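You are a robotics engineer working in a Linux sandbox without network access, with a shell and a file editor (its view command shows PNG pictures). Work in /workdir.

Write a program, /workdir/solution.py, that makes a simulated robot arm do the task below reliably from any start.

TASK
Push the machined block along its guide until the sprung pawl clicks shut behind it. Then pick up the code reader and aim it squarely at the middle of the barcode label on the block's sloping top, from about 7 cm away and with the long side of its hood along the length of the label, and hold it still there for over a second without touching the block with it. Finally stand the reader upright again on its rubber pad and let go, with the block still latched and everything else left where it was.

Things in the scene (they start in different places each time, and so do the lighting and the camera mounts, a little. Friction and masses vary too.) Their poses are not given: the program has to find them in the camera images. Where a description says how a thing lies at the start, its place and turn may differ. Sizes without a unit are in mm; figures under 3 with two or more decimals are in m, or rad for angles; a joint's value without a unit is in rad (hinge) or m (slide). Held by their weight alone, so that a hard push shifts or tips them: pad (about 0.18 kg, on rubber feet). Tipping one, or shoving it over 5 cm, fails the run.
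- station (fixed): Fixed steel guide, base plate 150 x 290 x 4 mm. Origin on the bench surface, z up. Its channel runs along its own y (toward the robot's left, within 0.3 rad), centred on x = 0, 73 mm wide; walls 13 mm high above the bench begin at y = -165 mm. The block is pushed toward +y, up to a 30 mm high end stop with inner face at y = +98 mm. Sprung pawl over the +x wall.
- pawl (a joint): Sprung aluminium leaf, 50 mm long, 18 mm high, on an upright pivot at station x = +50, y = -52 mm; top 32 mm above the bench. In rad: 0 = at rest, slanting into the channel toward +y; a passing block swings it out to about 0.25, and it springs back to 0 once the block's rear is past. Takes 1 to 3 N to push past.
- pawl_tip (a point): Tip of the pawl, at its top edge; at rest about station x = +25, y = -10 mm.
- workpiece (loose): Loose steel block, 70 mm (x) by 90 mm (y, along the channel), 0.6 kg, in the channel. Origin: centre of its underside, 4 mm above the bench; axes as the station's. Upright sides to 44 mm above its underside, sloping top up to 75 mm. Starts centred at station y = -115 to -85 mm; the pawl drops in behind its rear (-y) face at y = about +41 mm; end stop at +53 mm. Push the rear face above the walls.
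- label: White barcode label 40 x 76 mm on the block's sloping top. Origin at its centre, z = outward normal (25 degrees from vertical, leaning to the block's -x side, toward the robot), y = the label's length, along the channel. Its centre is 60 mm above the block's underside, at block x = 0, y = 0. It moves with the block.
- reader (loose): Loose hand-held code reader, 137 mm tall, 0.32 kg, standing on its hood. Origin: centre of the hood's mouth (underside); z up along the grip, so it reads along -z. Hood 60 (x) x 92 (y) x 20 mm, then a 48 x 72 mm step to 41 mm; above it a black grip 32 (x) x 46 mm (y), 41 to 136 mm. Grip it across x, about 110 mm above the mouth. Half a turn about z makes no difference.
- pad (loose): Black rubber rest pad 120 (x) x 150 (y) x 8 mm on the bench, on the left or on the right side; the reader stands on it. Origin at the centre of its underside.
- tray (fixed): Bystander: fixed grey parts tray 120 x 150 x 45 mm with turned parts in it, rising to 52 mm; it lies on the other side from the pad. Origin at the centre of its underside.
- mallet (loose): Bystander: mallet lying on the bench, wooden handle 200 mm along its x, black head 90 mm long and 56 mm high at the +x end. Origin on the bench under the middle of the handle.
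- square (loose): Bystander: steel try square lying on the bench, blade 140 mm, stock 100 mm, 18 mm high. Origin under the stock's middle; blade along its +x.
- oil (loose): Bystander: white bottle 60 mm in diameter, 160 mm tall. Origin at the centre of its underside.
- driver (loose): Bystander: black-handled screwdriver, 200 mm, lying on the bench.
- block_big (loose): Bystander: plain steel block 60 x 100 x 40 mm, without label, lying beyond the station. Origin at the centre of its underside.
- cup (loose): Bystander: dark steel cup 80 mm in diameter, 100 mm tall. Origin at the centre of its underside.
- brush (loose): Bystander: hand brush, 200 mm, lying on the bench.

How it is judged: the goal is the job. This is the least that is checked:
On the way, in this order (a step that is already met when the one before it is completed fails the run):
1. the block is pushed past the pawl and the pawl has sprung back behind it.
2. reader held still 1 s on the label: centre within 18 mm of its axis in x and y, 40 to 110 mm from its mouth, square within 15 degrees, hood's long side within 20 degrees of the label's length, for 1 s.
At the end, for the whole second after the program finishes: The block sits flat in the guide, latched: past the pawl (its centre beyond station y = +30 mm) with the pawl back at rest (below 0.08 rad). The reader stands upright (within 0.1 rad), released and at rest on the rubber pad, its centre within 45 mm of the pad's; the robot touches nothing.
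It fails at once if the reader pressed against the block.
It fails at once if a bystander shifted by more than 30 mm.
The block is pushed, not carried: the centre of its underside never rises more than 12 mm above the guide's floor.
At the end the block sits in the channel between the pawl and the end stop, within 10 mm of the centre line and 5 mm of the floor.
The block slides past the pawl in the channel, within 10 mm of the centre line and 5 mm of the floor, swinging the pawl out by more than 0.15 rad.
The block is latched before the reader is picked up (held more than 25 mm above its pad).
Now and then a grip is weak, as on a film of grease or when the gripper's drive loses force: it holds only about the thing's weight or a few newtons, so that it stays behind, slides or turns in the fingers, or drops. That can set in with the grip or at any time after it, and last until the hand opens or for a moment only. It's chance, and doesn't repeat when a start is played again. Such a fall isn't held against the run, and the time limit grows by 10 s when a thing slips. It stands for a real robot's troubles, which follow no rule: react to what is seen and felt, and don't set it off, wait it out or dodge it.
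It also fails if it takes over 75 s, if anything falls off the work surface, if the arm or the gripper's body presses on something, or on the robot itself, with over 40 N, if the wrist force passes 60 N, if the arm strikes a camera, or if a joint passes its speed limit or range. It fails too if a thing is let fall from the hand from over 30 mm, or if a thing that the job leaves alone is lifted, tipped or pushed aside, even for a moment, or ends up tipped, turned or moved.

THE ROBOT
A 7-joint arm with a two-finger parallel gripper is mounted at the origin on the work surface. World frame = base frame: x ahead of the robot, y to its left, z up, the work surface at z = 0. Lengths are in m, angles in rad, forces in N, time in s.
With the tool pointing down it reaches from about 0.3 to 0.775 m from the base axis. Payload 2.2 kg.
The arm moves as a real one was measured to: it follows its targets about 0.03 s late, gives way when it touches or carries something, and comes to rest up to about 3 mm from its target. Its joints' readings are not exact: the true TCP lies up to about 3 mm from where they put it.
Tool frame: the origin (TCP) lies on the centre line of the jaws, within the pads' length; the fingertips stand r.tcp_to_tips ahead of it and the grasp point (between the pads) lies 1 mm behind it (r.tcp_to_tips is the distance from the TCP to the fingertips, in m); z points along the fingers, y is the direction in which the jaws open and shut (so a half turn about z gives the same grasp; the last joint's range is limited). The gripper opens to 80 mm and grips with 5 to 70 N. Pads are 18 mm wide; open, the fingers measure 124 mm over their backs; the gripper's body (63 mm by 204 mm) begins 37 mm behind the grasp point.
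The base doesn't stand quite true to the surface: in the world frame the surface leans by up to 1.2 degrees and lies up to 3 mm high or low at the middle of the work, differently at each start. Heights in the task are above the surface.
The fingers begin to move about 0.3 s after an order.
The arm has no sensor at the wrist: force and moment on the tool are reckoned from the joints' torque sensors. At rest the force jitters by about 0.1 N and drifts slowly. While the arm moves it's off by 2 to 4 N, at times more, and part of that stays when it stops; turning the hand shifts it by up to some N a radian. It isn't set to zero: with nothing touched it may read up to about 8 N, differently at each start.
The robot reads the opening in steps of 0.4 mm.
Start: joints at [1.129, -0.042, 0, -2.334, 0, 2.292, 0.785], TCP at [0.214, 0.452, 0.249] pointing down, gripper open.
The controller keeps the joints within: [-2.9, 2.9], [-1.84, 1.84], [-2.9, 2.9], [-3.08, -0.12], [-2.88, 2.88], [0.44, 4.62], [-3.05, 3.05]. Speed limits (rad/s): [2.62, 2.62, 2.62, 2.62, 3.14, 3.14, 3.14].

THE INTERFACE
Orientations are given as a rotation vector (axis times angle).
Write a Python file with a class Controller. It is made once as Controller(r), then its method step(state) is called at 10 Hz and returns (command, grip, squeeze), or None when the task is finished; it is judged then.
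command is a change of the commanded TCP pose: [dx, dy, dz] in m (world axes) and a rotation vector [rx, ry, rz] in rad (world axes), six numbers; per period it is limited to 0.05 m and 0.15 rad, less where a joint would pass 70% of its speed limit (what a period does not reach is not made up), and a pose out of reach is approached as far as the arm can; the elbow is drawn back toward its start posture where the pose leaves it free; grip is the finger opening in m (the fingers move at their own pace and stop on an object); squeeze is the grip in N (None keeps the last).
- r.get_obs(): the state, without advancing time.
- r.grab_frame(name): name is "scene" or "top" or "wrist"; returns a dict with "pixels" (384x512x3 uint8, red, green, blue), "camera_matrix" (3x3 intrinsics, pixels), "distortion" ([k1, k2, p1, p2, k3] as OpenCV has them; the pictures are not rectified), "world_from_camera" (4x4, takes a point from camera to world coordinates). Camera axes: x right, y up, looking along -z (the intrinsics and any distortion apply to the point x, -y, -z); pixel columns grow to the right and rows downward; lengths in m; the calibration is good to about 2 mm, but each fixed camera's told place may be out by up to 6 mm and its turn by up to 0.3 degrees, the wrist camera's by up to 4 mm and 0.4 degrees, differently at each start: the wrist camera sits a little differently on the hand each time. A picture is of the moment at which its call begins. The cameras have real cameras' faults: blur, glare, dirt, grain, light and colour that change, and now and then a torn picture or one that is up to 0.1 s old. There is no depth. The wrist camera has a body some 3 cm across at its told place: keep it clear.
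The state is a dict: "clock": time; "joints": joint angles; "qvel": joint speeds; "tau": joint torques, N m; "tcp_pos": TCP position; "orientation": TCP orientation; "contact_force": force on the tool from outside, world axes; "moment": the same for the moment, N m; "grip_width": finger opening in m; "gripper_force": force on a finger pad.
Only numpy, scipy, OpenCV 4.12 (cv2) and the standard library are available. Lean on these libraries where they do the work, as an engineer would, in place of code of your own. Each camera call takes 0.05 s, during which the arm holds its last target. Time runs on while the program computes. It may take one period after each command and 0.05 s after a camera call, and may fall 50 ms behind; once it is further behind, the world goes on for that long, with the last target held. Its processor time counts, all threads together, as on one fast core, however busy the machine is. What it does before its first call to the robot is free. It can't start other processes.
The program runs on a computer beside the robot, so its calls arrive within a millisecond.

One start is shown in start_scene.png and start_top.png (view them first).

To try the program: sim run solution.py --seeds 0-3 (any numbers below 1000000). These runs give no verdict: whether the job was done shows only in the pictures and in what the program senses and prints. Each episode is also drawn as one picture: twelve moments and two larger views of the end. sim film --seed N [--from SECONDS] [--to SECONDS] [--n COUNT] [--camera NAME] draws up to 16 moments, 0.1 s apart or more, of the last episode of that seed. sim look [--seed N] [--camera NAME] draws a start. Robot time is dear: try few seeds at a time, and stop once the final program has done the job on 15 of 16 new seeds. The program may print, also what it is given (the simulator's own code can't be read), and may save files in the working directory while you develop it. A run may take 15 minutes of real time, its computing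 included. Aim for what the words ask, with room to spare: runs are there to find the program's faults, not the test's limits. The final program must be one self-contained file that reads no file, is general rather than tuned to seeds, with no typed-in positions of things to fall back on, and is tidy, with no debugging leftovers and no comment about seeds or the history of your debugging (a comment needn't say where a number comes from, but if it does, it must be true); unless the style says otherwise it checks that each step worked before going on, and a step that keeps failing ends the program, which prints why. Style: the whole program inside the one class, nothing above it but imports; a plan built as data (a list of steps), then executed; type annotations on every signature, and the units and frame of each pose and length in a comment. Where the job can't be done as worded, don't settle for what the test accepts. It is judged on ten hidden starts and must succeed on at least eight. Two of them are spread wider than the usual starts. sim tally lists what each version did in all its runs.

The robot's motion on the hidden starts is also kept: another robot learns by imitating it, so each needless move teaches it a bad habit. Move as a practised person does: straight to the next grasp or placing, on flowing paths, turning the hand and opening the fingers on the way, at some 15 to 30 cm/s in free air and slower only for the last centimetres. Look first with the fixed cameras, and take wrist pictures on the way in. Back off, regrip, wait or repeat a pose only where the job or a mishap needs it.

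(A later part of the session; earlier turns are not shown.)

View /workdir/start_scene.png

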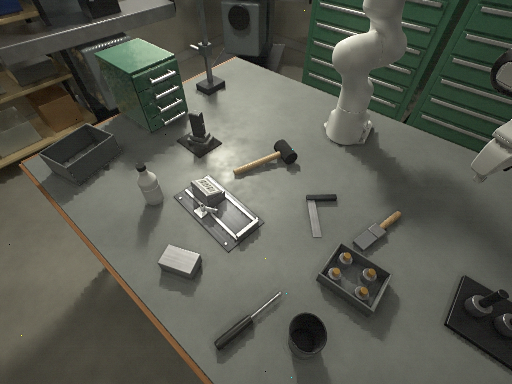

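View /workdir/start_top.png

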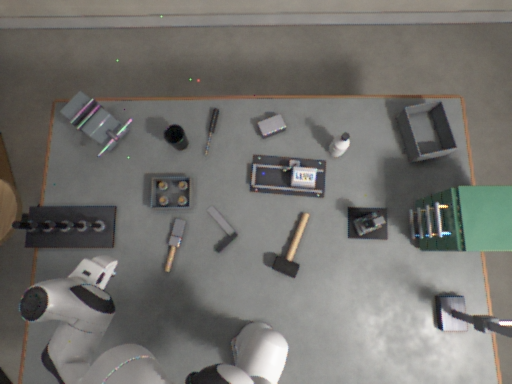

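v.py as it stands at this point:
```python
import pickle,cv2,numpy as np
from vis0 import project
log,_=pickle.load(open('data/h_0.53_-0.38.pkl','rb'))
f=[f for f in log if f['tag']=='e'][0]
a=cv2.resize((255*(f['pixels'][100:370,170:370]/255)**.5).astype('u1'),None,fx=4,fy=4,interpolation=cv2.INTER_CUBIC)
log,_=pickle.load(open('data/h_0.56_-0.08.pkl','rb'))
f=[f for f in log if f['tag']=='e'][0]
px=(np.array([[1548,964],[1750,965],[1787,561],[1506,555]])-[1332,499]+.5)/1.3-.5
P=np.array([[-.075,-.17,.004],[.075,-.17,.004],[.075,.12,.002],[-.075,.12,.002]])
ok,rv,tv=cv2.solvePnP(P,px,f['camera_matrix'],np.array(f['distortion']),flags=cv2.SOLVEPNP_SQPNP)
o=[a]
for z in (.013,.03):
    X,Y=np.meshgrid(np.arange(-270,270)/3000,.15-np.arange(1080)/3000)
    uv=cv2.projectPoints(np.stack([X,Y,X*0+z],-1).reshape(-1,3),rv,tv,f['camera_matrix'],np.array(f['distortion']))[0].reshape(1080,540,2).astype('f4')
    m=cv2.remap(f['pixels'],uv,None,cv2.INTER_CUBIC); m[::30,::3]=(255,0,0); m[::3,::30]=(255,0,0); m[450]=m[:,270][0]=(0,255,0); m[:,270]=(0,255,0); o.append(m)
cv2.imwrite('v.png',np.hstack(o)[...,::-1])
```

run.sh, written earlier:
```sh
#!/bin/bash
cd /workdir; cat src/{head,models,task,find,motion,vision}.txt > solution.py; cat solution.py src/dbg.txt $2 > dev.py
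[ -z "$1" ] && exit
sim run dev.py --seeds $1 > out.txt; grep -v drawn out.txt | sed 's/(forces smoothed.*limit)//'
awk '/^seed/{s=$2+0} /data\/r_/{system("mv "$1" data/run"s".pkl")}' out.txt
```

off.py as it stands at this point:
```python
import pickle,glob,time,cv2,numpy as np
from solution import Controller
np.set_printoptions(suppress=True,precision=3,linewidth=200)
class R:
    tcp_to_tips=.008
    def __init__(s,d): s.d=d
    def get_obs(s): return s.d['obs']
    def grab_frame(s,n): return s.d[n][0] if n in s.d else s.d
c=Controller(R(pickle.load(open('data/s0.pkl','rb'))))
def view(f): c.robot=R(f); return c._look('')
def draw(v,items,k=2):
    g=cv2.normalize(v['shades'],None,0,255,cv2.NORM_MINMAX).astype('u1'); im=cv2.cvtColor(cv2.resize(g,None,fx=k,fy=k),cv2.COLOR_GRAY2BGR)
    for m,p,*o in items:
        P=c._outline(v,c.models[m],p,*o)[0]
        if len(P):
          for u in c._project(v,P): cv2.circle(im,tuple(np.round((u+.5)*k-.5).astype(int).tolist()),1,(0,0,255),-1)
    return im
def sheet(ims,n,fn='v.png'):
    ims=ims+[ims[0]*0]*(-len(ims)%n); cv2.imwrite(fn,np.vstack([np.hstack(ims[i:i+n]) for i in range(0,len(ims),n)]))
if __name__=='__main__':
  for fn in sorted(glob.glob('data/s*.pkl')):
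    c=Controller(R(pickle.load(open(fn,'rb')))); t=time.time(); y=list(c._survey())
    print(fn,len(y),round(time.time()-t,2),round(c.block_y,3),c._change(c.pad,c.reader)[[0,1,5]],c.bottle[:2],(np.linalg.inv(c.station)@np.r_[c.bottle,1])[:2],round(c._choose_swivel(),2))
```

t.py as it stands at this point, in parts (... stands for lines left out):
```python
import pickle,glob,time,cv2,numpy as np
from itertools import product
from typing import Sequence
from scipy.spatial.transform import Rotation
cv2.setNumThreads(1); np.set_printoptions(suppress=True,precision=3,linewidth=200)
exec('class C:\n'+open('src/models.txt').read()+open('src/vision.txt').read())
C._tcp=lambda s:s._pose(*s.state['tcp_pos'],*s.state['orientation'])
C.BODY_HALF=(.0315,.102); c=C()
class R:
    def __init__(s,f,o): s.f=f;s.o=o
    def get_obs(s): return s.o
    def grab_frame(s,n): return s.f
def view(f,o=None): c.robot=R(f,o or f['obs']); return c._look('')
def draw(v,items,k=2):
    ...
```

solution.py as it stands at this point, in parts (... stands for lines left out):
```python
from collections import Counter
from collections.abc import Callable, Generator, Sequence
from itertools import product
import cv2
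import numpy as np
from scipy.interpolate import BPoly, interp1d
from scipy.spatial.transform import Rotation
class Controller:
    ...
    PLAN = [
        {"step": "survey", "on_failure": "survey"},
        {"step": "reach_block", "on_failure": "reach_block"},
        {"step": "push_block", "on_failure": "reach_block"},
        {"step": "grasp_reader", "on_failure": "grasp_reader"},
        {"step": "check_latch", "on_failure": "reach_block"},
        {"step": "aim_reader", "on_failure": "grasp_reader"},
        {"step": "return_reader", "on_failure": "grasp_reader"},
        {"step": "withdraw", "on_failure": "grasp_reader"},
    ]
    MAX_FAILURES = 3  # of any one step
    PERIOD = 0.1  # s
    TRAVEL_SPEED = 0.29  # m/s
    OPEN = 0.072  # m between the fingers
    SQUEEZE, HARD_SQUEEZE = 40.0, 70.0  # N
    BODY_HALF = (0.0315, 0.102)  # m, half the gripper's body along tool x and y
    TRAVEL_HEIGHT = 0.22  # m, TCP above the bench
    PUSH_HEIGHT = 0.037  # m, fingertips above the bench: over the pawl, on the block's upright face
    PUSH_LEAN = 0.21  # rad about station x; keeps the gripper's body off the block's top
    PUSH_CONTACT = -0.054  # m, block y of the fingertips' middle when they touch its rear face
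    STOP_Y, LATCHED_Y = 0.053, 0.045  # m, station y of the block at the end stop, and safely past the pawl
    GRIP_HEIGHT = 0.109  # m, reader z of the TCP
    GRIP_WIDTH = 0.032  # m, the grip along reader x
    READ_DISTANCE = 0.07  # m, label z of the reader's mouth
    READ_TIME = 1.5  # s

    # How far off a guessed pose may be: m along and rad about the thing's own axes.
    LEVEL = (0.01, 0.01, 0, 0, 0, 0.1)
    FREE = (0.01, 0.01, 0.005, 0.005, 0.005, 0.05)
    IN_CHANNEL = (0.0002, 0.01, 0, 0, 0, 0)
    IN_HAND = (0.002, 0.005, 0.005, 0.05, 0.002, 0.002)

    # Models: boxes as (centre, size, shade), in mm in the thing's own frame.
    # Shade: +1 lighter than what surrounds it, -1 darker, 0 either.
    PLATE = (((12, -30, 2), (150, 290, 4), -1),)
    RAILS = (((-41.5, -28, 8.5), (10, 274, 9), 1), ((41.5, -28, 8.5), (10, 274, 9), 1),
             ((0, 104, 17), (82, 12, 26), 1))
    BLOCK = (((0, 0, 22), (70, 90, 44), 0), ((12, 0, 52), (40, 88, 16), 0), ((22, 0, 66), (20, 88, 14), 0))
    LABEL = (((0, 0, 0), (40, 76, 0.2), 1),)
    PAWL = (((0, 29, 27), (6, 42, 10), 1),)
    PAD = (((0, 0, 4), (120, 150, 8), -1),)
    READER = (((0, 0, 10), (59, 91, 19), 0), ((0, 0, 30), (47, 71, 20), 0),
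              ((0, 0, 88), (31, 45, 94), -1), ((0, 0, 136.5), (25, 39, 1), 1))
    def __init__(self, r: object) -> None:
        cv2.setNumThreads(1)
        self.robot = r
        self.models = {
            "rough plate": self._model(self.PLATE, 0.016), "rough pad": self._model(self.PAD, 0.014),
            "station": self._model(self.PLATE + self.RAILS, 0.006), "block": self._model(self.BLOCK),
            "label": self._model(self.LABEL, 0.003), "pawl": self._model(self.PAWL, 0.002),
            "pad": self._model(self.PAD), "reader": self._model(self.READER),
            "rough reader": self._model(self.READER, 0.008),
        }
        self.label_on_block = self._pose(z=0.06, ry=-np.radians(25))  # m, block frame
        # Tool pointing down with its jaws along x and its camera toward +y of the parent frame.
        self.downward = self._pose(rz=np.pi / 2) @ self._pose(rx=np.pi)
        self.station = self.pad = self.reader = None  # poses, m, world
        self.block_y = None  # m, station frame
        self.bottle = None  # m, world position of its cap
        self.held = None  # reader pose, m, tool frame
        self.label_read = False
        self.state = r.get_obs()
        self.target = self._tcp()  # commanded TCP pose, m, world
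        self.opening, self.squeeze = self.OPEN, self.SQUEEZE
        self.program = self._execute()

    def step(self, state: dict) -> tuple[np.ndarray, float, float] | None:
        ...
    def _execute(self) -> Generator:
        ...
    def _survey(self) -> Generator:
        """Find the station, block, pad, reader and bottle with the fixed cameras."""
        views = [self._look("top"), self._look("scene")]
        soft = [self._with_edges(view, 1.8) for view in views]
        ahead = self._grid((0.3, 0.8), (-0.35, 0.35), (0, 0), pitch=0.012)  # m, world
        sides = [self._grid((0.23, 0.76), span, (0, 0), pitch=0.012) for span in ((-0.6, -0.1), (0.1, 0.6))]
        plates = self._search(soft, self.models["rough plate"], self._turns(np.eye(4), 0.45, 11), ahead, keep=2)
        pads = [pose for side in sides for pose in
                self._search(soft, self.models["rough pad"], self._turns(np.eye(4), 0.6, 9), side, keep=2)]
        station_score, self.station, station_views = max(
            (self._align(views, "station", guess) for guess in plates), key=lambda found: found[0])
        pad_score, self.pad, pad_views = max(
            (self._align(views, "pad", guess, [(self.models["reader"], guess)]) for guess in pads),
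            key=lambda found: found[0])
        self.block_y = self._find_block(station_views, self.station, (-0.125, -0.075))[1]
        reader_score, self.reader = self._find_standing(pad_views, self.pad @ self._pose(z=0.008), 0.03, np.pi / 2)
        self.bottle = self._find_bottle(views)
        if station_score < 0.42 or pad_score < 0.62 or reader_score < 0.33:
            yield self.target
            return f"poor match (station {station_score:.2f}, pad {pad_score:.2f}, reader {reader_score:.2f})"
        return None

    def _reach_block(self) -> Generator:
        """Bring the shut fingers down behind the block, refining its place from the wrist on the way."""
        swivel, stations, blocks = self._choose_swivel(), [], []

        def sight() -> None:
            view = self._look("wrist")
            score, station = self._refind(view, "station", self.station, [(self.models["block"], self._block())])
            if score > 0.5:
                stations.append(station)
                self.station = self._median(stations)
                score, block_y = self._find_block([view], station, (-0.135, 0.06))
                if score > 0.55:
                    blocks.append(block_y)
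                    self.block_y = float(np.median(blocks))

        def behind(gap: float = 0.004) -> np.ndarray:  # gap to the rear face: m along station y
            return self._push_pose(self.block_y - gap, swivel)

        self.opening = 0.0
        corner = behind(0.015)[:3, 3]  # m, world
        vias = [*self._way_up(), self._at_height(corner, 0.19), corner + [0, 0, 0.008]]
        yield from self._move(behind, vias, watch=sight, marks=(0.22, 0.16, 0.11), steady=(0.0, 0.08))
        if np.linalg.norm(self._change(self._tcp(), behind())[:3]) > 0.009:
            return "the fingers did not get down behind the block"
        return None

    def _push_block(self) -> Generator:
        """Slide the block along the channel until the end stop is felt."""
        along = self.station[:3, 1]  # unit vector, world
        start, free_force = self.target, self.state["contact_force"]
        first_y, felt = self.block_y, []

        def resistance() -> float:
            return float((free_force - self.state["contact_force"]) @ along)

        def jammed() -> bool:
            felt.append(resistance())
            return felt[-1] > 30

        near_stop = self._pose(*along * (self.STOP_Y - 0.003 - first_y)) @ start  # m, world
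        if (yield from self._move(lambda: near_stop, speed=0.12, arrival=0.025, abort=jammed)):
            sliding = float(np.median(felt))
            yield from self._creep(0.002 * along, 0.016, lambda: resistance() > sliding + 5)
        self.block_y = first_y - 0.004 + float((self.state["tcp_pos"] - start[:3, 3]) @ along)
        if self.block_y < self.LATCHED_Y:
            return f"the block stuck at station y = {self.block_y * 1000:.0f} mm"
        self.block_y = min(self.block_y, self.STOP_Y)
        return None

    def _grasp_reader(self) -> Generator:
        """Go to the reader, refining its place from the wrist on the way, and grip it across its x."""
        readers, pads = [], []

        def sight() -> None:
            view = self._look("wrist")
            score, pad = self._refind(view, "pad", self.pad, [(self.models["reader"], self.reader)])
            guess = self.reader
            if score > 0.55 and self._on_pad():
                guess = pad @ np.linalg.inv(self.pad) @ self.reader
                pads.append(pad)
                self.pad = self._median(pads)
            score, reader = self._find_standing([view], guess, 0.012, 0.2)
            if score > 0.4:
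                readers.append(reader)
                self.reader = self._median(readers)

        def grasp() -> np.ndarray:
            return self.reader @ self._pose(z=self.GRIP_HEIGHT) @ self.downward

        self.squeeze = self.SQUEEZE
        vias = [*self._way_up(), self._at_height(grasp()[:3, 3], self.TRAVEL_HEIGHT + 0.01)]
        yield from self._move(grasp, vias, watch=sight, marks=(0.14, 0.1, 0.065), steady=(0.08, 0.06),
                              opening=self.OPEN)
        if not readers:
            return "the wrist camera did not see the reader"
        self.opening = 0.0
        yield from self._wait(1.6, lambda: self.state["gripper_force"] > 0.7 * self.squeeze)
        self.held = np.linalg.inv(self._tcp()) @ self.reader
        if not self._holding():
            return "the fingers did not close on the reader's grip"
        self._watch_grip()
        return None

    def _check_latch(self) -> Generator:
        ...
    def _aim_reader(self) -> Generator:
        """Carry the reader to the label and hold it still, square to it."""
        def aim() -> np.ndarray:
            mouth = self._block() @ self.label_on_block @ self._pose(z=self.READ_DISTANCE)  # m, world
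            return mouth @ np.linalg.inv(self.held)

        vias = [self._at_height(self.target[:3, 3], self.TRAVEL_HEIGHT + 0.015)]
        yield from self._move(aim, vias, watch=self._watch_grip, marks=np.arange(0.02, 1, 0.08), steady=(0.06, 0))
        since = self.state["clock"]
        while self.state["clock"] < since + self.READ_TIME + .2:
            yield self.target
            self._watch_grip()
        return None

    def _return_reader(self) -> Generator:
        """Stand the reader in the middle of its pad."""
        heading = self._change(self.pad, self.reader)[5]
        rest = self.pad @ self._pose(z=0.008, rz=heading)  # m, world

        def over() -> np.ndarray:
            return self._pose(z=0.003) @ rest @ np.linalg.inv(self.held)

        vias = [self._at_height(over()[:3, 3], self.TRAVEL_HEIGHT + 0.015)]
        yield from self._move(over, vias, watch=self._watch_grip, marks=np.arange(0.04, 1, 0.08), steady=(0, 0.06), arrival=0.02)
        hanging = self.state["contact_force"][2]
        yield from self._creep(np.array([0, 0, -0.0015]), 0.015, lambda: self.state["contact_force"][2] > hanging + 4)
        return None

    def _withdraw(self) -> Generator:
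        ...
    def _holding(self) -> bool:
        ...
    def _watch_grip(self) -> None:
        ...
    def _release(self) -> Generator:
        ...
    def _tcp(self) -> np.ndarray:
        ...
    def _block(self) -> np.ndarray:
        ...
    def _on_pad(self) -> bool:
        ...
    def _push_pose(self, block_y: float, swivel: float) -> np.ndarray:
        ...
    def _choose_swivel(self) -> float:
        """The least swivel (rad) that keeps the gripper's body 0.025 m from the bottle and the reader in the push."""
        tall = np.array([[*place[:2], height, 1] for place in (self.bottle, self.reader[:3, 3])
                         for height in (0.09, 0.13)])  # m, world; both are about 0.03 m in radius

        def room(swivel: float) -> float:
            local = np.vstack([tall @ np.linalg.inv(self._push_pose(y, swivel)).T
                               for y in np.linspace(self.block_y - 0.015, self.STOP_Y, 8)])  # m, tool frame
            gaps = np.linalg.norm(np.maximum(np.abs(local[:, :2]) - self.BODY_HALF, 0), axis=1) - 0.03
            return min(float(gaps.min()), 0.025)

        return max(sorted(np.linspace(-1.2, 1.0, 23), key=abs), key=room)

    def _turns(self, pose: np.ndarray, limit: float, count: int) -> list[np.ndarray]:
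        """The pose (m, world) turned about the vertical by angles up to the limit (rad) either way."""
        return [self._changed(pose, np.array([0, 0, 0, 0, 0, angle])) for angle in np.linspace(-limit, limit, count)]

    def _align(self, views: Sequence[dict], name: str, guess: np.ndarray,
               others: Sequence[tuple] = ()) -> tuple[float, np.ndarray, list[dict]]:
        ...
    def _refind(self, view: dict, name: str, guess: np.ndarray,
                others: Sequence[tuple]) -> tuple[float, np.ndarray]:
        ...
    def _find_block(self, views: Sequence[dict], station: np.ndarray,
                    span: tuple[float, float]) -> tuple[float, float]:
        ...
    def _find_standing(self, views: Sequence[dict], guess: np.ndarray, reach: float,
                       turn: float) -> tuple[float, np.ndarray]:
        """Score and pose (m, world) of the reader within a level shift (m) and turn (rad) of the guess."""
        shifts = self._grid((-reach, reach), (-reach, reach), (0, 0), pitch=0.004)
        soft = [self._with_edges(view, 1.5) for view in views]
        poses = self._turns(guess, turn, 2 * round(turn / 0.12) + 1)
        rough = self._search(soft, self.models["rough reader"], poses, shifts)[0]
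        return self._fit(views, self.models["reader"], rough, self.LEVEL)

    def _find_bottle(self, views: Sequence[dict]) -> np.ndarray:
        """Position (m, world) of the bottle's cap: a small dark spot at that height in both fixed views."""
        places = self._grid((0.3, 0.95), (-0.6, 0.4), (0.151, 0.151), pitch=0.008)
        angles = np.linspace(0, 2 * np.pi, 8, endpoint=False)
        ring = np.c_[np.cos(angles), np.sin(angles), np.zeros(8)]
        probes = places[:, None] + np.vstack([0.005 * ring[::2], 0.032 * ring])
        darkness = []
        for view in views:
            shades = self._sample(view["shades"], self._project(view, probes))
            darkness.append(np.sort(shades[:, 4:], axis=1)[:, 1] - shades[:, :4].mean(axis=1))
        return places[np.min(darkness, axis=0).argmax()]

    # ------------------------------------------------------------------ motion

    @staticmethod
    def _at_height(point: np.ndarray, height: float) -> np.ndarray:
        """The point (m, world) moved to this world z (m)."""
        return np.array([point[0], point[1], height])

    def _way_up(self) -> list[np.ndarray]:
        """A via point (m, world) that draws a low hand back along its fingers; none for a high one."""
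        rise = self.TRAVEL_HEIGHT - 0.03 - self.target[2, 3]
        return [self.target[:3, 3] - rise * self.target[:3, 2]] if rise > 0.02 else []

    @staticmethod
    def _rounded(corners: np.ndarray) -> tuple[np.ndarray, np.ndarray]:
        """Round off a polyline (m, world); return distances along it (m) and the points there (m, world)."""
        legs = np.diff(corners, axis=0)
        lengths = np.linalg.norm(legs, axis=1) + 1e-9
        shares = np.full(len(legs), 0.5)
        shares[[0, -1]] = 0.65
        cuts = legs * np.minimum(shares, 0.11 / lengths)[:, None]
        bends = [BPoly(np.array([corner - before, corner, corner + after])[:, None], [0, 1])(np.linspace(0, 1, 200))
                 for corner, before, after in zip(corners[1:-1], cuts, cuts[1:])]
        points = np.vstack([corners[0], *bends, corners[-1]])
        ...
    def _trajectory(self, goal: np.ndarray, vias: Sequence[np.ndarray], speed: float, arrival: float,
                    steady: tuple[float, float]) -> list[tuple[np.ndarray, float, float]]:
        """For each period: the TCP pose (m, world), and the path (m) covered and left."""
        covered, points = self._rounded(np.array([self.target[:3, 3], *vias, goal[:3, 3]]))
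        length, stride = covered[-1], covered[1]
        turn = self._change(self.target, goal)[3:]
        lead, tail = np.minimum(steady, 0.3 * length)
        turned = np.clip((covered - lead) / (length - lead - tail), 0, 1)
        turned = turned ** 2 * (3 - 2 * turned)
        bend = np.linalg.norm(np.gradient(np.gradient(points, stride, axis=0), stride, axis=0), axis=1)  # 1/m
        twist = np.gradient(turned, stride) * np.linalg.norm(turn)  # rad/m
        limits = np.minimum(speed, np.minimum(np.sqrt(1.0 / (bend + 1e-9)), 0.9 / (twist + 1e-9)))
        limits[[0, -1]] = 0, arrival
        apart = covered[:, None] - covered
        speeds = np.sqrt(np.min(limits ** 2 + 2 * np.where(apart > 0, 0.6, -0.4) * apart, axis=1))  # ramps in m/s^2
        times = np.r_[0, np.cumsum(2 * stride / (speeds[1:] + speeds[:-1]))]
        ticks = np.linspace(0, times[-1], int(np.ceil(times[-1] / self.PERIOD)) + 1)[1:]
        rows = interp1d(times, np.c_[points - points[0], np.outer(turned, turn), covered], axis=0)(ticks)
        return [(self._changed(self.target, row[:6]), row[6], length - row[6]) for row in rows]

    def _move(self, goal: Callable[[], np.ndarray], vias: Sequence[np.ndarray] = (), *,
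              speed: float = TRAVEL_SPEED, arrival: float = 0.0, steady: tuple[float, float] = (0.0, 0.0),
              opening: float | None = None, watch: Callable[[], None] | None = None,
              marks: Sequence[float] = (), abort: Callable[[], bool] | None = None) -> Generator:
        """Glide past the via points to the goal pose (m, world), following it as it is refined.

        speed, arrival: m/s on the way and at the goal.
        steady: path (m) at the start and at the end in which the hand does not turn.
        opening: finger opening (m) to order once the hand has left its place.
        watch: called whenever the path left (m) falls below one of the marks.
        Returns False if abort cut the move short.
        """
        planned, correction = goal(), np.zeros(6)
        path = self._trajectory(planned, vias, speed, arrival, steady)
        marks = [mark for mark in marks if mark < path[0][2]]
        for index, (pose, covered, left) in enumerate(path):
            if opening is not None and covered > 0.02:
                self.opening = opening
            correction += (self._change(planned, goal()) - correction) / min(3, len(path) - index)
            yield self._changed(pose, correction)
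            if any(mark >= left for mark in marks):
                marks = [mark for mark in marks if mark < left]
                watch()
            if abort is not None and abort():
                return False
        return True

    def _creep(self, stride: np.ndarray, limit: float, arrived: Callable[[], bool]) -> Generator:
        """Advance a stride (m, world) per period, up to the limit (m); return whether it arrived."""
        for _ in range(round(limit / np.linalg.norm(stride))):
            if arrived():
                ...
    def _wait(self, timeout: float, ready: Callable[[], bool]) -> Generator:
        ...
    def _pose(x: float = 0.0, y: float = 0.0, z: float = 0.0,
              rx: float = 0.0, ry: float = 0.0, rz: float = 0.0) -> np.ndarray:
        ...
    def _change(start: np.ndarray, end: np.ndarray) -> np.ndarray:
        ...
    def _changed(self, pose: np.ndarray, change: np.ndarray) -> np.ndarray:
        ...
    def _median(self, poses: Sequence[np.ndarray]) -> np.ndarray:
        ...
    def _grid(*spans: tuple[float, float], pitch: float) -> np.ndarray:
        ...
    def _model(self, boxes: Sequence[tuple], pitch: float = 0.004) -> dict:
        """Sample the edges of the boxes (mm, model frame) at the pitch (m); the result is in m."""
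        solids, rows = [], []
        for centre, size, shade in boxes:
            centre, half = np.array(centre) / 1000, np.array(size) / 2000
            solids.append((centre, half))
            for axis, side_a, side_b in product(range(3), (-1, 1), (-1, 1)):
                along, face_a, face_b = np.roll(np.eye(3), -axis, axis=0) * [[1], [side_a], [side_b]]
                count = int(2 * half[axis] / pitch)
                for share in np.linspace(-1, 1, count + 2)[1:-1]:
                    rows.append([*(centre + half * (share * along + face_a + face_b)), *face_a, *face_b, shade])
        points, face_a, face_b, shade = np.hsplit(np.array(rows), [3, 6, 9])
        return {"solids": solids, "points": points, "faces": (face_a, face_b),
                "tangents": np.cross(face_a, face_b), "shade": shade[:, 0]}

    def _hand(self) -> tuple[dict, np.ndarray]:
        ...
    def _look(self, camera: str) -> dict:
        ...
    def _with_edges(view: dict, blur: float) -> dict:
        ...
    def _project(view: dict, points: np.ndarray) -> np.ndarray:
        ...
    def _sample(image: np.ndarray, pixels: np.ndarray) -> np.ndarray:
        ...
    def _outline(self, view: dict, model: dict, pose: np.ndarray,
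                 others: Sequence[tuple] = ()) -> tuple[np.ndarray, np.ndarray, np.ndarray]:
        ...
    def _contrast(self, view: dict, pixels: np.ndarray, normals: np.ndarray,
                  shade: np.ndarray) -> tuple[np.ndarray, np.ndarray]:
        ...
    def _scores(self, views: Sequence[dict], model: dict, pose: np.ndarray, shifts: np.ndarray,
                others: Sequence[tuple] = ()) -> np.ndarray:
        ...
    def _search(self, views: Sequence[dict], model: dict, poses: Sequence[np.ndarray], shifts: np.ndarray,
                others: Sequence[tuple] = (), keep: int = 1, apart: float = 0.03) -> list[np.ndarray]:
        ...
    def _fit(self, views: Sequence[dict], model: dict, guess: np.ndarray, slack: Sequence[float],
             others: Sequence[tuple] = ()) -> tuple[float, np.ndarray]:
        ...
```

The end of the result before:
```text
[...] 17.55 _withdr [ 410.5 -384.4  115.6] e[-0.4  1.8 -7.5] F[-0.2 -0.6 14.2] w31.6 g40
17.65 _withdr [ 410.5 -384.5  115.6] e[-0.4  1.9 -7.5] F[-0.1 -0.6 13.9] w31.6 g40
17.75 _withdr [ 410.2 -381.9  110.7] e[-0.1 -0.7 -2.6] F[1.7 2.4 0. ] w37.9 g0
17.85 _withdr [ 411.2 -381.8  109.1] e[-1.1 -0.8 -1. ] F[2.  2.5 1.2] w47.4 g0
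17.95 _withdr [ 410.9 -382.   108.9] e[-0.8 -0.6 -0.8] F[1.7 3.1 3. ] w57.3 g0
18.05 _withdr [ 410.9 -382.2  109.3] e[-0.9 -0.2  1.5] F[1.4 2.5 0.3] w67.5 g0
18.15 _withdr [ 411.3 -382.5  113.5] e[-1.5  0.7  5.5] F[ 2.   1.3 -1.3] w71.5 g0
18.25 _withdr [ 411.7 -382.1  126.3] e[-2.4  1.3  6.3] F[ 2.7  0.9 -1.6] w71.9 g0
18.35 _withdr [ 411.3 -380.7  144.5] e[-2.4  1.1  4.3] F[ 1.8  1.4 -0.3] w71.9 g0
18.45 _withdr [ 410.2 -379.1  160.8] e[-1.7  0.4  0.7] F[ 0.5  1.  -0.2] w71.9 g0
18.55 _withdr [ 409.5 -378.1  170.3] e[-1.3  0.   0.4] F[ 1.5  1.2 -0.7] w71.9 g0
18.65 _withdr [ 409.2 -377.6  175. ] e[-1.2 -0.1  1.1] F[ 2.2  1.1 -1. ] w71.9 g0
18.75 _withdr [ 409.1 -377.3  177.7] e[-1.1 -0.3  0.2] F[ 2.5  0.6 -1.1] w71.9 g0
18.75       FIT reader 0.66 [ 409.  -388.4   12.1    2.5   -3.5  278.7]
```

```bash
cd /workdir; cat > v.py <<'E'
from off import *
ims=[]
for s in (1,2):
    d=pickle.load(open(f'data/run{s}.pkl','rb'))
    F=[f for f in d['fr'] if f['name']=='wrist' and 28e-3<f['obs']['grip_width']<35e-3]
    for f in F[:5:1][::2]+[F[3],F[6],F[12]]:
        v=view(f); ims.append(draw(v,[('reader',c._tcp()@np.linalg.inv(c._pose(z=.109)@c.downward))])[150:,300:730])
sheet(ims,4)
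E
python3 v.py; ls pics | tail -3
```

View /workdir/v.png

```text
film_6_2.png
look_1.png
look_2.png
```

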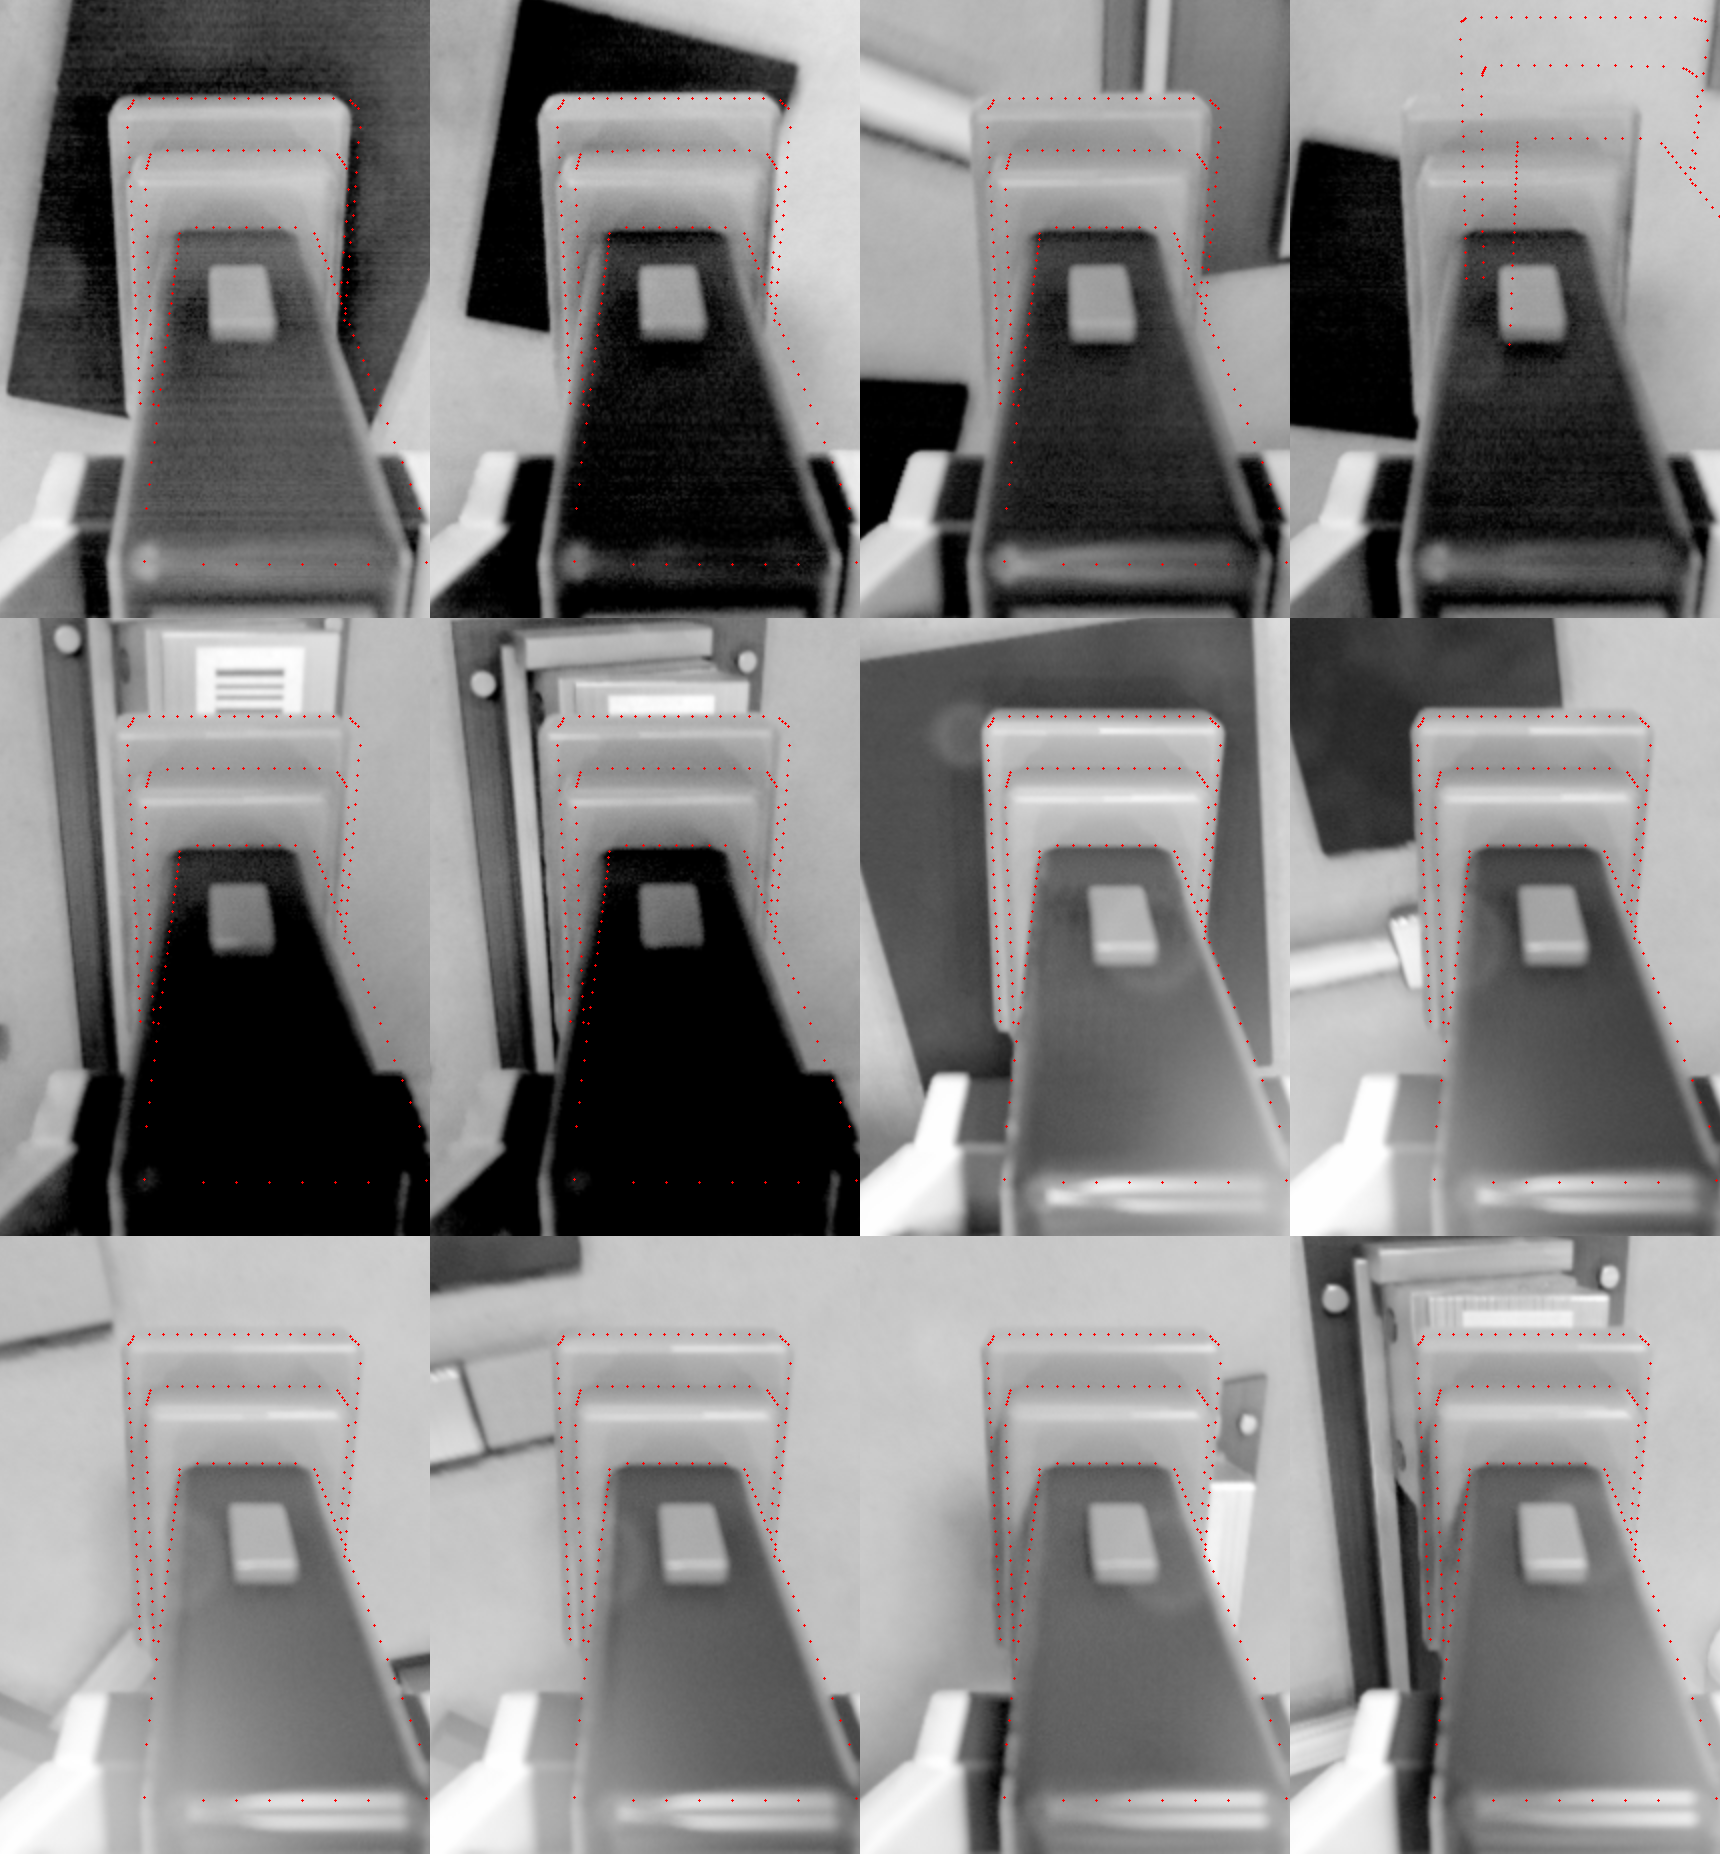

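```bash
cd /workdir; cat > ed.py <<'E'
import re
def sub(f,a,b):
    p=f'src/{f}.txt'; s=open(p).read(); assert s.count(a)==1,(f,a,s.count(a)); open(p,'w').write(s.replace(a,b))
def meth(f,name,new):
    p=f'src/{f}.txt'; s=open(p).read()
    m=re.search(r'^    def '+name+r'\(.*?(?=^    def |^    @|^    # ---|\Z)',s,re.S|re.M); assert m,name
    open(p,'w').write(s[:m.start()]+(new.strip('\n')+'\n\n' if new else '')+s[m.end():])
E
cat > e1.py <<'E'
from ed import *
meth('find','_find_bottle','''
    def _find_bottle(self, views: Sequence[dict]) -> np.ndarray:
        """Position (m, world) of the bottle: a small dark cap on a light body in both fixed views."""
        places = self._grid((0.3, 0.95), (-0.6, 0.4), (0, 0), pitch=0.008)
        angles = np.linspace(0, 2 * np.pi, 8, endpoint=False)
        ring, up = np.c_[np.cos(angles), np.sin(angles), np.zeros(8)], np.array([0, 0, 1])
        probes = np.vstack([0.005 * ring[::2] + 0.151 * up, 0.03 * ring + 0.151 * up,
                            np.outer(np.linspace(0.02, 0.1, 6), up)])  # m, bottle frame
        scores = []
        for view in views:
            shades = self._sample(view["shades"], self._project(view, places[:, None] + probes))
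            cap, around, body = np.hsplit(shades, [4, 12])
            contrast = np.minimum(np.sort(around, axis=1)[:, 1], body.min(axis=1)) - cap.mean(axis=1)
            scores.append(contrast + np.minimum(body.min(axis=1) - np.median(cap), 0))
        return places[np.min(scores, axis=0).argmax()]
''')
sub('find','''        return self._fit(views, self.models["reader"], rough, self.LEVEL)''','''        return max((self._fit(views, self.models["reader"], pose, self.LEVEL) for pose in (guess, rough)),
                   key=lambda found: found[0])''')
meth('motion','_way_up','''
    def _way_up(self) -> list[np.ndarray]:
        """Via points (m, world) that lift a low hand, first easing it off the block's rear if it is down there."""
        here = self.target[:3, 3]
        if here[2] > self.TRAVEL_HEIGHT - 0.05:
            return []
        if here[2] > 0.08:
            return [self._at_height(here, self.TRAVEL_HEIGHT)]
        eased = here + self.station[:3, :3] @ [0, -0.012, 0.004]
        return [eased, self._at_height(eased, self.TRAVEL_HEIGHT - 0.03)]
''')
meth('motion','_move','''
    def _move(self, goal: Callable[[], np.ndarray], vias: Sequence[np.ndarray] = (), *,
              speed: float = TRAVEL_SPEED, arrival: float = 0.0, steady: tuple[float, float] = (0.0, 0.0),
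              cues: Sequence[tuple[float, Callable[[], None]]] = (),
              abort: Callable[[], bool] | None = None) -> Generator:
        """Glide past the via points to the goal pose (m, world), following it as it is refined.

        speed, arrival: m/s on the way and at the goal.
        steady: path (m) at the start and at the end in which the hand does not turn.
        cues: actions, each taken once, when the path left falls below its mark (m).
        Returns False if abort cut the move short.
        """
        planned, correction = goal(), np.zeros(6)
        path = self._trajectory(planned, vias, speed, arrival, steady)
        left_before = path[0][1]
        for index, (pose, left) in enumerate(path):
            correction += (self._change(planned, goal()) - correction) / min(3, len(path) - index)
            yield self._changed(pose, correction)
            for mark, action in cues:
                if left <= mark < left_before:
                    action()
            left_before = left
            if abort is not None and abort():
                return False
        return True
''')
sub('motion','list[tuple[np.ndarray, float, float]]','list[tuple[np.ndarray, float]]')
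sub('motion','(m, world), and the path (m) covered and left','(m, world) and the path (m) still left')
sub('motion','row[6], length - row[6]','length - row[6]')
sub('task','watch=sight, marks=(0.22, 0.16, 0.11), steady=(0.0, 0.08))','steady=(0.0, 0.08), cues=[(mark, sight) for mark in (0.27, 0.21, 0.16)])')
sub('task','self.STOP_Y - 0.003 - first_y','self.STOP_Y + 0.001 - first_y')
sub('task','''        self.squeeze = self.SQUEEZE
        vias''','''        def close() -> None:  # the fingers start late enough for the hand to arrive first
            self.opening = 0.0 if readers else self.OPEN

        self.opening, self.squeeze = self.OPEN, self.SQUEEZE
        vias''')
sub('task','''watch=sight, marks=(0.14, 0.1, 0.065), steady=(0.08, 0.06),
                              opening=self.OPEN)''','''steady=(0.08, 0.06),
                              cues=[(0.14, sight), (0.1, sight), (0.07, sight), (0.012, close)])''')
sub('task','''        self.opening = 0.0
        yield from self._wait(1.6''','''        yield from self._wait(1.2''')
sub('task','''        self._watch_grip()
        return None

    def _check''','''        self._note_grip()
        return None

    def _check''')
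meth('task','_watch_grip','''
    def _note_grip(self) -> None:
        """Measure how the reader sits in the hand, and keep a picture of the foot of its grip."""
        view = self._look("wrist")
        shifts = self._grid((-0.005, 0.005), (-0.002, 0.002), (0, 0), pitch=0.001) @ self.reader[:3, :3].T
        self.reader = self._search([view], self.models["reader"], [self.reader], shifts)[0]
        self.held = np.linalg.inv(self._tcp()) @ self.reader
        self.grip_pixel = tuple(self._project(view, (self.reader @ [0, 0.023, 0.058, 1])[:3]))  # m, reader frame
        self.grip_patch = cv2.getRectSubPix(view["gradient"][..., 1].copy(), (72, 72), self.grip_pixel)
        self.slip = 0

    def _watch_grip(self) -> None:
        """See how far (pixels) the grip has moved up or down the wrist picture since it was taken."""
        strip = cv2.getRectSubPix(self._look("wrist")["gradient"][..., 1].copy(), (76, 172), self.grip_pixel)
        _, match, _, (_, row) = cv2.minMaxLoc(cv2.matchTemplate(strip, self.grip_patch, cv2.TM_CCOEFF_NORMED))
        self.slip = abs(row - 50)
        self.ev.append((self.state['clock'],'slip',match,np.array([row-50])/1000))
        if self.slip > 2: print('SLIP', self.state['clock'], row-50, match); self.squeeze = self.HARD_SQUEEZE
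''')
sub('task','watch=self._watch_grip, marks=np.arange(0.02, 1, 0.08)','cues=[(m, self._watch_grip) for m in np.arange(0.02, 1, 0.08)]')
sub('task','watch=self._watch_grip, marks=np.arange(0.04, 1, 0.08)','cues=[(m, self._watch_grip) for m in np.arange(0.04, 1, 0.08)]')
sub('head','    IN_HAND = (0.002, 0.005, 0.005, 0.05, 0.002, 0.002)\n','')
sub('dbg',"        q=np.linalg.inv(s._tcp()@np.linalg.inv(s.downward))@p if a[0] is s.IN_HAND else p\n","        q=p\n")
sub('dbg',"'held' if a[0] is s.IN_HAND else n","n")
E
python3 e1.py; ./run.sh; OMP_NUM_THREADS=1 python3 off.py
```

```text
data/s0.pkl 0 0.71 -0.108 [-0.001 -0.002 -0.45 ] [ 0.748 -0.264] [ 0.032 -0.377] 0.0
data/s1.pkl 0 0.58 -0.1 [-0.003 -0.009  0.153] [ 0.724 -0.328] [ 0.111 -0.307] 0.0
data/s11.pkl 0 0.6 -0.089 [ 0.003 -0.011 -0.27 ] [ 0.724 -0.344] [ 0.062 -0.253] 0.3
data/s12.pkl 0 0.6 -0.106 [0.009 0.006 0.121] [ 0.7  -0.44] [ 0.185 -0.579] 0.0
data/s17.pkl 0 0.63 -0.101 [ 0.005  0.005 -0.345] [ 0.66  -0.296] [ 0.056 -0.256] 0.7
data/s2.pkl 0 0.62 -0.089 [ 0.01   0.006 -0.174] [ 0.708 -0.312] [ 0.203 -0.174] 0.0
data/s20.pkl 0 0.57 -0.093 [-0.013  0.001  0.001] [ 0.7  -0.32] [ 0.215 -0.183] 0.0
data/s21.pkl 0 0.58 -0.085 [ 0.006  0.006 -0.05 ] [ 0.732 -0.336] [ 0.17  -0.274] 0.0
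data/s23.pkl 0 0.59 -0.088 [ 0.006  0.003 -0.496] [ 0.796 -0.168] [ 0.147 -0.07 ] -0.9
data/s28.pkl 0 0.65 -0.105 [-0.002  0.008 -0.33 ] [ 0.716 -0.32 ] [ 0.191 -0.263] 0.0
data/s3.pkl 0 0.65 -0.099 [ 0.004  0.006 -0.476] [ 0.7   -0.288] [ 0.21  -0.373] 0.0
data/s30.pkl 0 0.63 -0.096 [-0.014 -0.004 -0.253] [ 0.692 -0.272] [-0.018 -0.408] 0.0
data/s35.pkl 0 0.65 -0.112 [-0.002  0.006  0.22 ] [ 0.692 -0.352] [ 0.064 -0.292] 0.0
data/s39.pkl 0 0.64 -0.089 [ 0.002 -0.012  0.395] [ 0.668 -0.128] [ 0.126 -0.049] -1.0
data/s7.pkl 0 0.64 -0.09 [ 0.01  -0.01   0.328] [ 0.7   -0.304] [ 0.103 -0.388] 0.0
```

```bash
cd /workdir; cat > e2.py <<'E'
from ed import *
sub('find','''        angles = np.linspace(0, 2 * np.pi, 8''','''        centre, half = self.models["station"]["solids"][0]  # m, station frame; it cannot stand on the plate
        local = (places - self.station[:3, 3]) @ self.station[:3, :3]
        places = places[np.any(np.abs(local - centre) > half + 0.02, axis=1)]
        angles = np.linspace(0, 2 * np.pi, 8''')
sub('find','np.outer(np.linspace(0.02, 0.1, 6), up)])','*(0.015 * ring[::2] + height * up for height in (0.02, 0.045, 0.07, 0.095))])')
sub('find','return min(float(gaps.min()), 0.025)','return min(float(gaps.min()), 0.025) - 0.01 * abs(swivel)')
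sub('find','max(sorted(np.linspace(-1.2, 1.0, 23), key=abs), key=room)','max(np.linspace(-1.2, 1.1, 24), key=room)')
sub('find',"The least swivel (rad) that keeps the gripper's body 0.025 m from the bottle and the reader in the push.","A swivel (rad), small if it can be, that keeps the gripper's body from the bottle and the reader.")
sub('task','self._find_standing([view], guess, 0.012, 0.2)','self._find_standing([view], guess, 0.012, 0.12 if readers else 0.36)')
E
python3 e2.py; ./run.sh; OMP_NUM_THREADS=1 python3 off.py
cat > v.py <<'E'
from off import *
ims=[]
for fn in sorted(glob.glob('data/s*.pkl')):
    d=pickle.load(open(fn,'rb')); k=Controller(R(d)); list(k._survey())
    for n in('top','scene'):
        u=k._project(k._look(n),k.bottle+[0,0,.151]); im=cv2.getRectSubPix(d[n][0]['pixels'][...,::-1].copy(),(120,120),tuple(u)); cv2.circle(im,(60,60),9,(0,0,255)); ims.append(im)
sheet(ims,10)
E
python3 v.py
```

View /workdir/v.png

```text
data/s0.pkl 0 0.76 -0.108 [-0.001 -0.002 -0.45 ] [ 0.748 -0.264] [ 0.032 -0.377] 0.0
data/s1.pkl 0 0.66 -0.1 [-0.003 -0.009  0.153] [ 0.724 -0.32 ] [ 0.113 -0.299] 0.0
data/s11.pkl 0 0.67 -0.089 [ 0.003 -0.011 -0.27 ] [ 0.724 -0.344] [ 0.062 -0.253] 0.3
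data/s12.pkl 0 0.7 -0.106 [0.009 0.006 0.121] [ 0.7   -0.432] [ 0.183 -0.571] 0.0
data/s17.pkl 0 0.63 -0.101 [ 0.005  0.005 -0.345] [0.66 0.12] [0.023 0.159] 0.0
data/s2.pkl 0 0.6 -0.089 [ 0.01   0.006 -0.174] [ 0.708 -0.312] [ 0.203 -0.174] 0.0
data/s20.pkl 0 0.64 -0.093 [-0.013  0.001  0.001] [ 0.7  -0.32] [ 0.215 -0.183] 0.0
data/s21.pkl 0 0.63 -0.085 [ 0.006  0.006 -0.05 ] [ 0.724 -0.336] [ 0.162 -0.276] 0.0
data/s23.pkl 0 0.63 -0.088 [ 0.006  0.003 -0.496] [ 0.796 -0.168] [ 0.147 -0.07 ] 0.9
data/s28.pkl 0 0.66 -0.105 [-0.002  0.008 -0.33 ] [ 0.716 -0.32 ] [ 0.191 -0.263] 0.0
data/s3.pkl 0 0.67 -0.099 [ 0.004  0.006 -0.476] [ 0.692 -0.288] [ 0.202 -0.373] 0.0
data/s30.pkl 0 0.65 -0.096 [-0.014 -0.004 -0.253] [ 0.692 -0.272] [-0.018 -0.408] 0.0
data/s35.pkl 0 0.67 -0.112 [-0.002  0.006  0.22 ] [ 0.692 -0.352] [ 0.064 -0.292] 0.0
data/s39.pkl 0 0.63 -0.089 [ 0.002 -0.012  0.395] [ 0.58  -0.432] [ 0.072 -0.361] 0.0
data/s7.pkl 0 0.65 -0.09 [ 0.01  -0.01   0.328] [ 0.7   -0.304] [ 0.103 -0.388] 0.0
```

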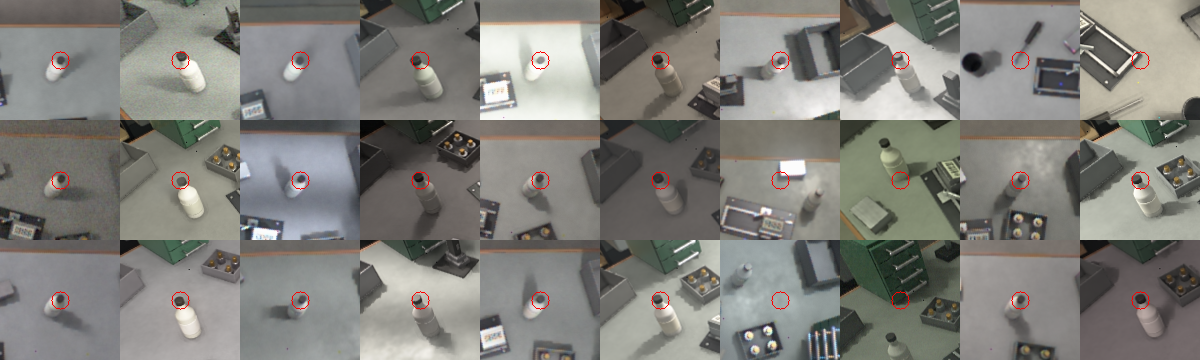

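```bash
cd /workdir; cat > e3.py <<'E'
from ed import *
meth('find','_find_bottle','''
    def _find_bottle(self, views: Sequence[dict], soft: Sequence[dict]) -> np.ndarray:
        """Position (m, world) of the bottle, sought tile by tile because its outline depends on its place."""
        model, shifts = self.models["bottle"], self._grid((-0.1, 0.1), (-0.1, 0.1), (0, 0), pitch=0.008)
        guesses = [self._search(soft, model, [self._pose(*tile)], shifts)[0]
                   for tile in self._grid((0.4, 0.8), (-0.5, 0.1), (0, 0), pitch=0.2)]
        return max((self._align(views, "bottle", guess) for guess in guesses), key=lambda found: found[0])[1][:3, 3]
''')
sub('task','_find_bottle(views)','_find_bottle(views, soft)')
sub('task','self.READER, 0.008),','self.READER, 0.008), "bottle": self._round_model(self.BOTTLE),')
sub('vision','''        points, face_a, face_b, shade = np.hsplit''','''        return self._pack(solids, rows)

    def _round_model(self, cylinders: Sequence[tuple]) -> dict:
        """Sample the rims and sides of upright cylinders (mm, model frame); the result is in m."""
        angles, up, rows = np.linspace(0, 2 * np.pi, 20, endpoint=False), np.array([0, 0, 1]), []
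        facets = np.c_[np.cos(angles), np.sin(angles), 0 * angles]
        for (radius, low, high, shade), (facet, beside) in product(cylinders, zip(facets, np.roll(facets, 1, axis=0))):
            rows += [[*(radius * facet + height * up) / 1000, *facet, *end, shade]
                     for height, end in ((low, -up), (high, up))]
            rows += [[*(radius * (facet + beside) / 2 + height * up) / 1000, *facet, *beside, shade]
                     for height in range(low + 4, high, 7)]
        return self._pack([], rows)

    @staticmethod
    def _pack(solids: list, rows: list) -> dict:
        """A model from its solids and its edge rows: point (m, model frame), two face normals, shade."""
        points, face_a, face_b, shade = np.hsplit''')
open('src/models.txt','a').write("    BOTTLE = ((30, 0, 104, 0), (14, 142, 160, -1))  # cylinders: radius, lowest z, highest z, shade\n")
E
python3 e3.py; ./run.sh; OMP_NUM_THREADS=1 python3 off.py; python3 v.py
```

View /workdir/v.png

```text
data/s0.pkl 0 0.81 -0.108 [-0.001 -0.002 -0.45 ] [ 0.743 -0.268] [ 0.026 -0.38 ] 0.0
data/s1.pkl 0 0.83 -0.1 [-0.003 -0.009  0.153] [ 0.727 -0.324] [ 0.115 -0.304] 0.0
data/s11.pkl 0 0.81 -0.089 [ 0.003 -0.011 -0.27 ] [ 0.726 -0.35 ] [ 0.063 -0.259] 0.2
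data/s12.pkl 0 0.81 -0.106 [0.009 0.006 0.121] [ 0.697 -0.445] [ 0.183 -0.585] 0.0
data/s17.pkl 0 0.77 -0.101 [ 0.005  0.005 -0.345] [ 0.664 -0.303] [ 0.06  -0.263] 0.3
data/s2.pkl 0 0.82 -0.089 [ 0.01   0.006 -0.174] [ 0.711 -0.31 ] [ 0.206 -0.171] 0.0
data/s20.pkl 0 0.86 -0.093 [-0.013  0.001  0.001] [ 0.701 -0.33 ] [ 0.218 -0.192] 0.0
data/s21.pkl 0 0.85 -0.085 [ 0.006  0.006 -0.05 ] [ 0.726 -0.341] [ 0.165 -0.28 ] 0.0
data/s23.pkl 0 0.84 -0.088 [ 0.006  0.003 -0.496] [ 0.742 -0.308] [ 0.127 -0.219] 0.4
data/s28.pkl 0 0.9 -0.105 [-0.002  0.008 -0.33 ] [ 0.716 -0.323] [ 0.191 -0.266] 0.0
data/s3.pkl 0 0.9 -0.099 [ 0.004  0.006 -0.476] [ 0.698 -0.287] [ 0.208 -0.372] 0.0
data/s30.pkl 0 0.9 -0.096 [-0.014 -0.004 -0.253] [ 0.695 -0.281] [-0.016 -0.417] 0.0
data/s35.pkl 0 0.93 -0.112 [-0.002  0.006  0.22 ] [ 0.695 -0.358] [ 0.065 -0.299] 0.0
data/s39.pkl 0 0.86 -0.089 [ 0.002 -0.012  0.395] [ 0.7   -0.318] [ 0.179 -0.234] 0.0
data/s7.pkl 0 0.89 -0.09 [ 0.01  -0.01   0.328] [ 0.7   -0.306] [ 0.103 -0.39 ] 0.0
```

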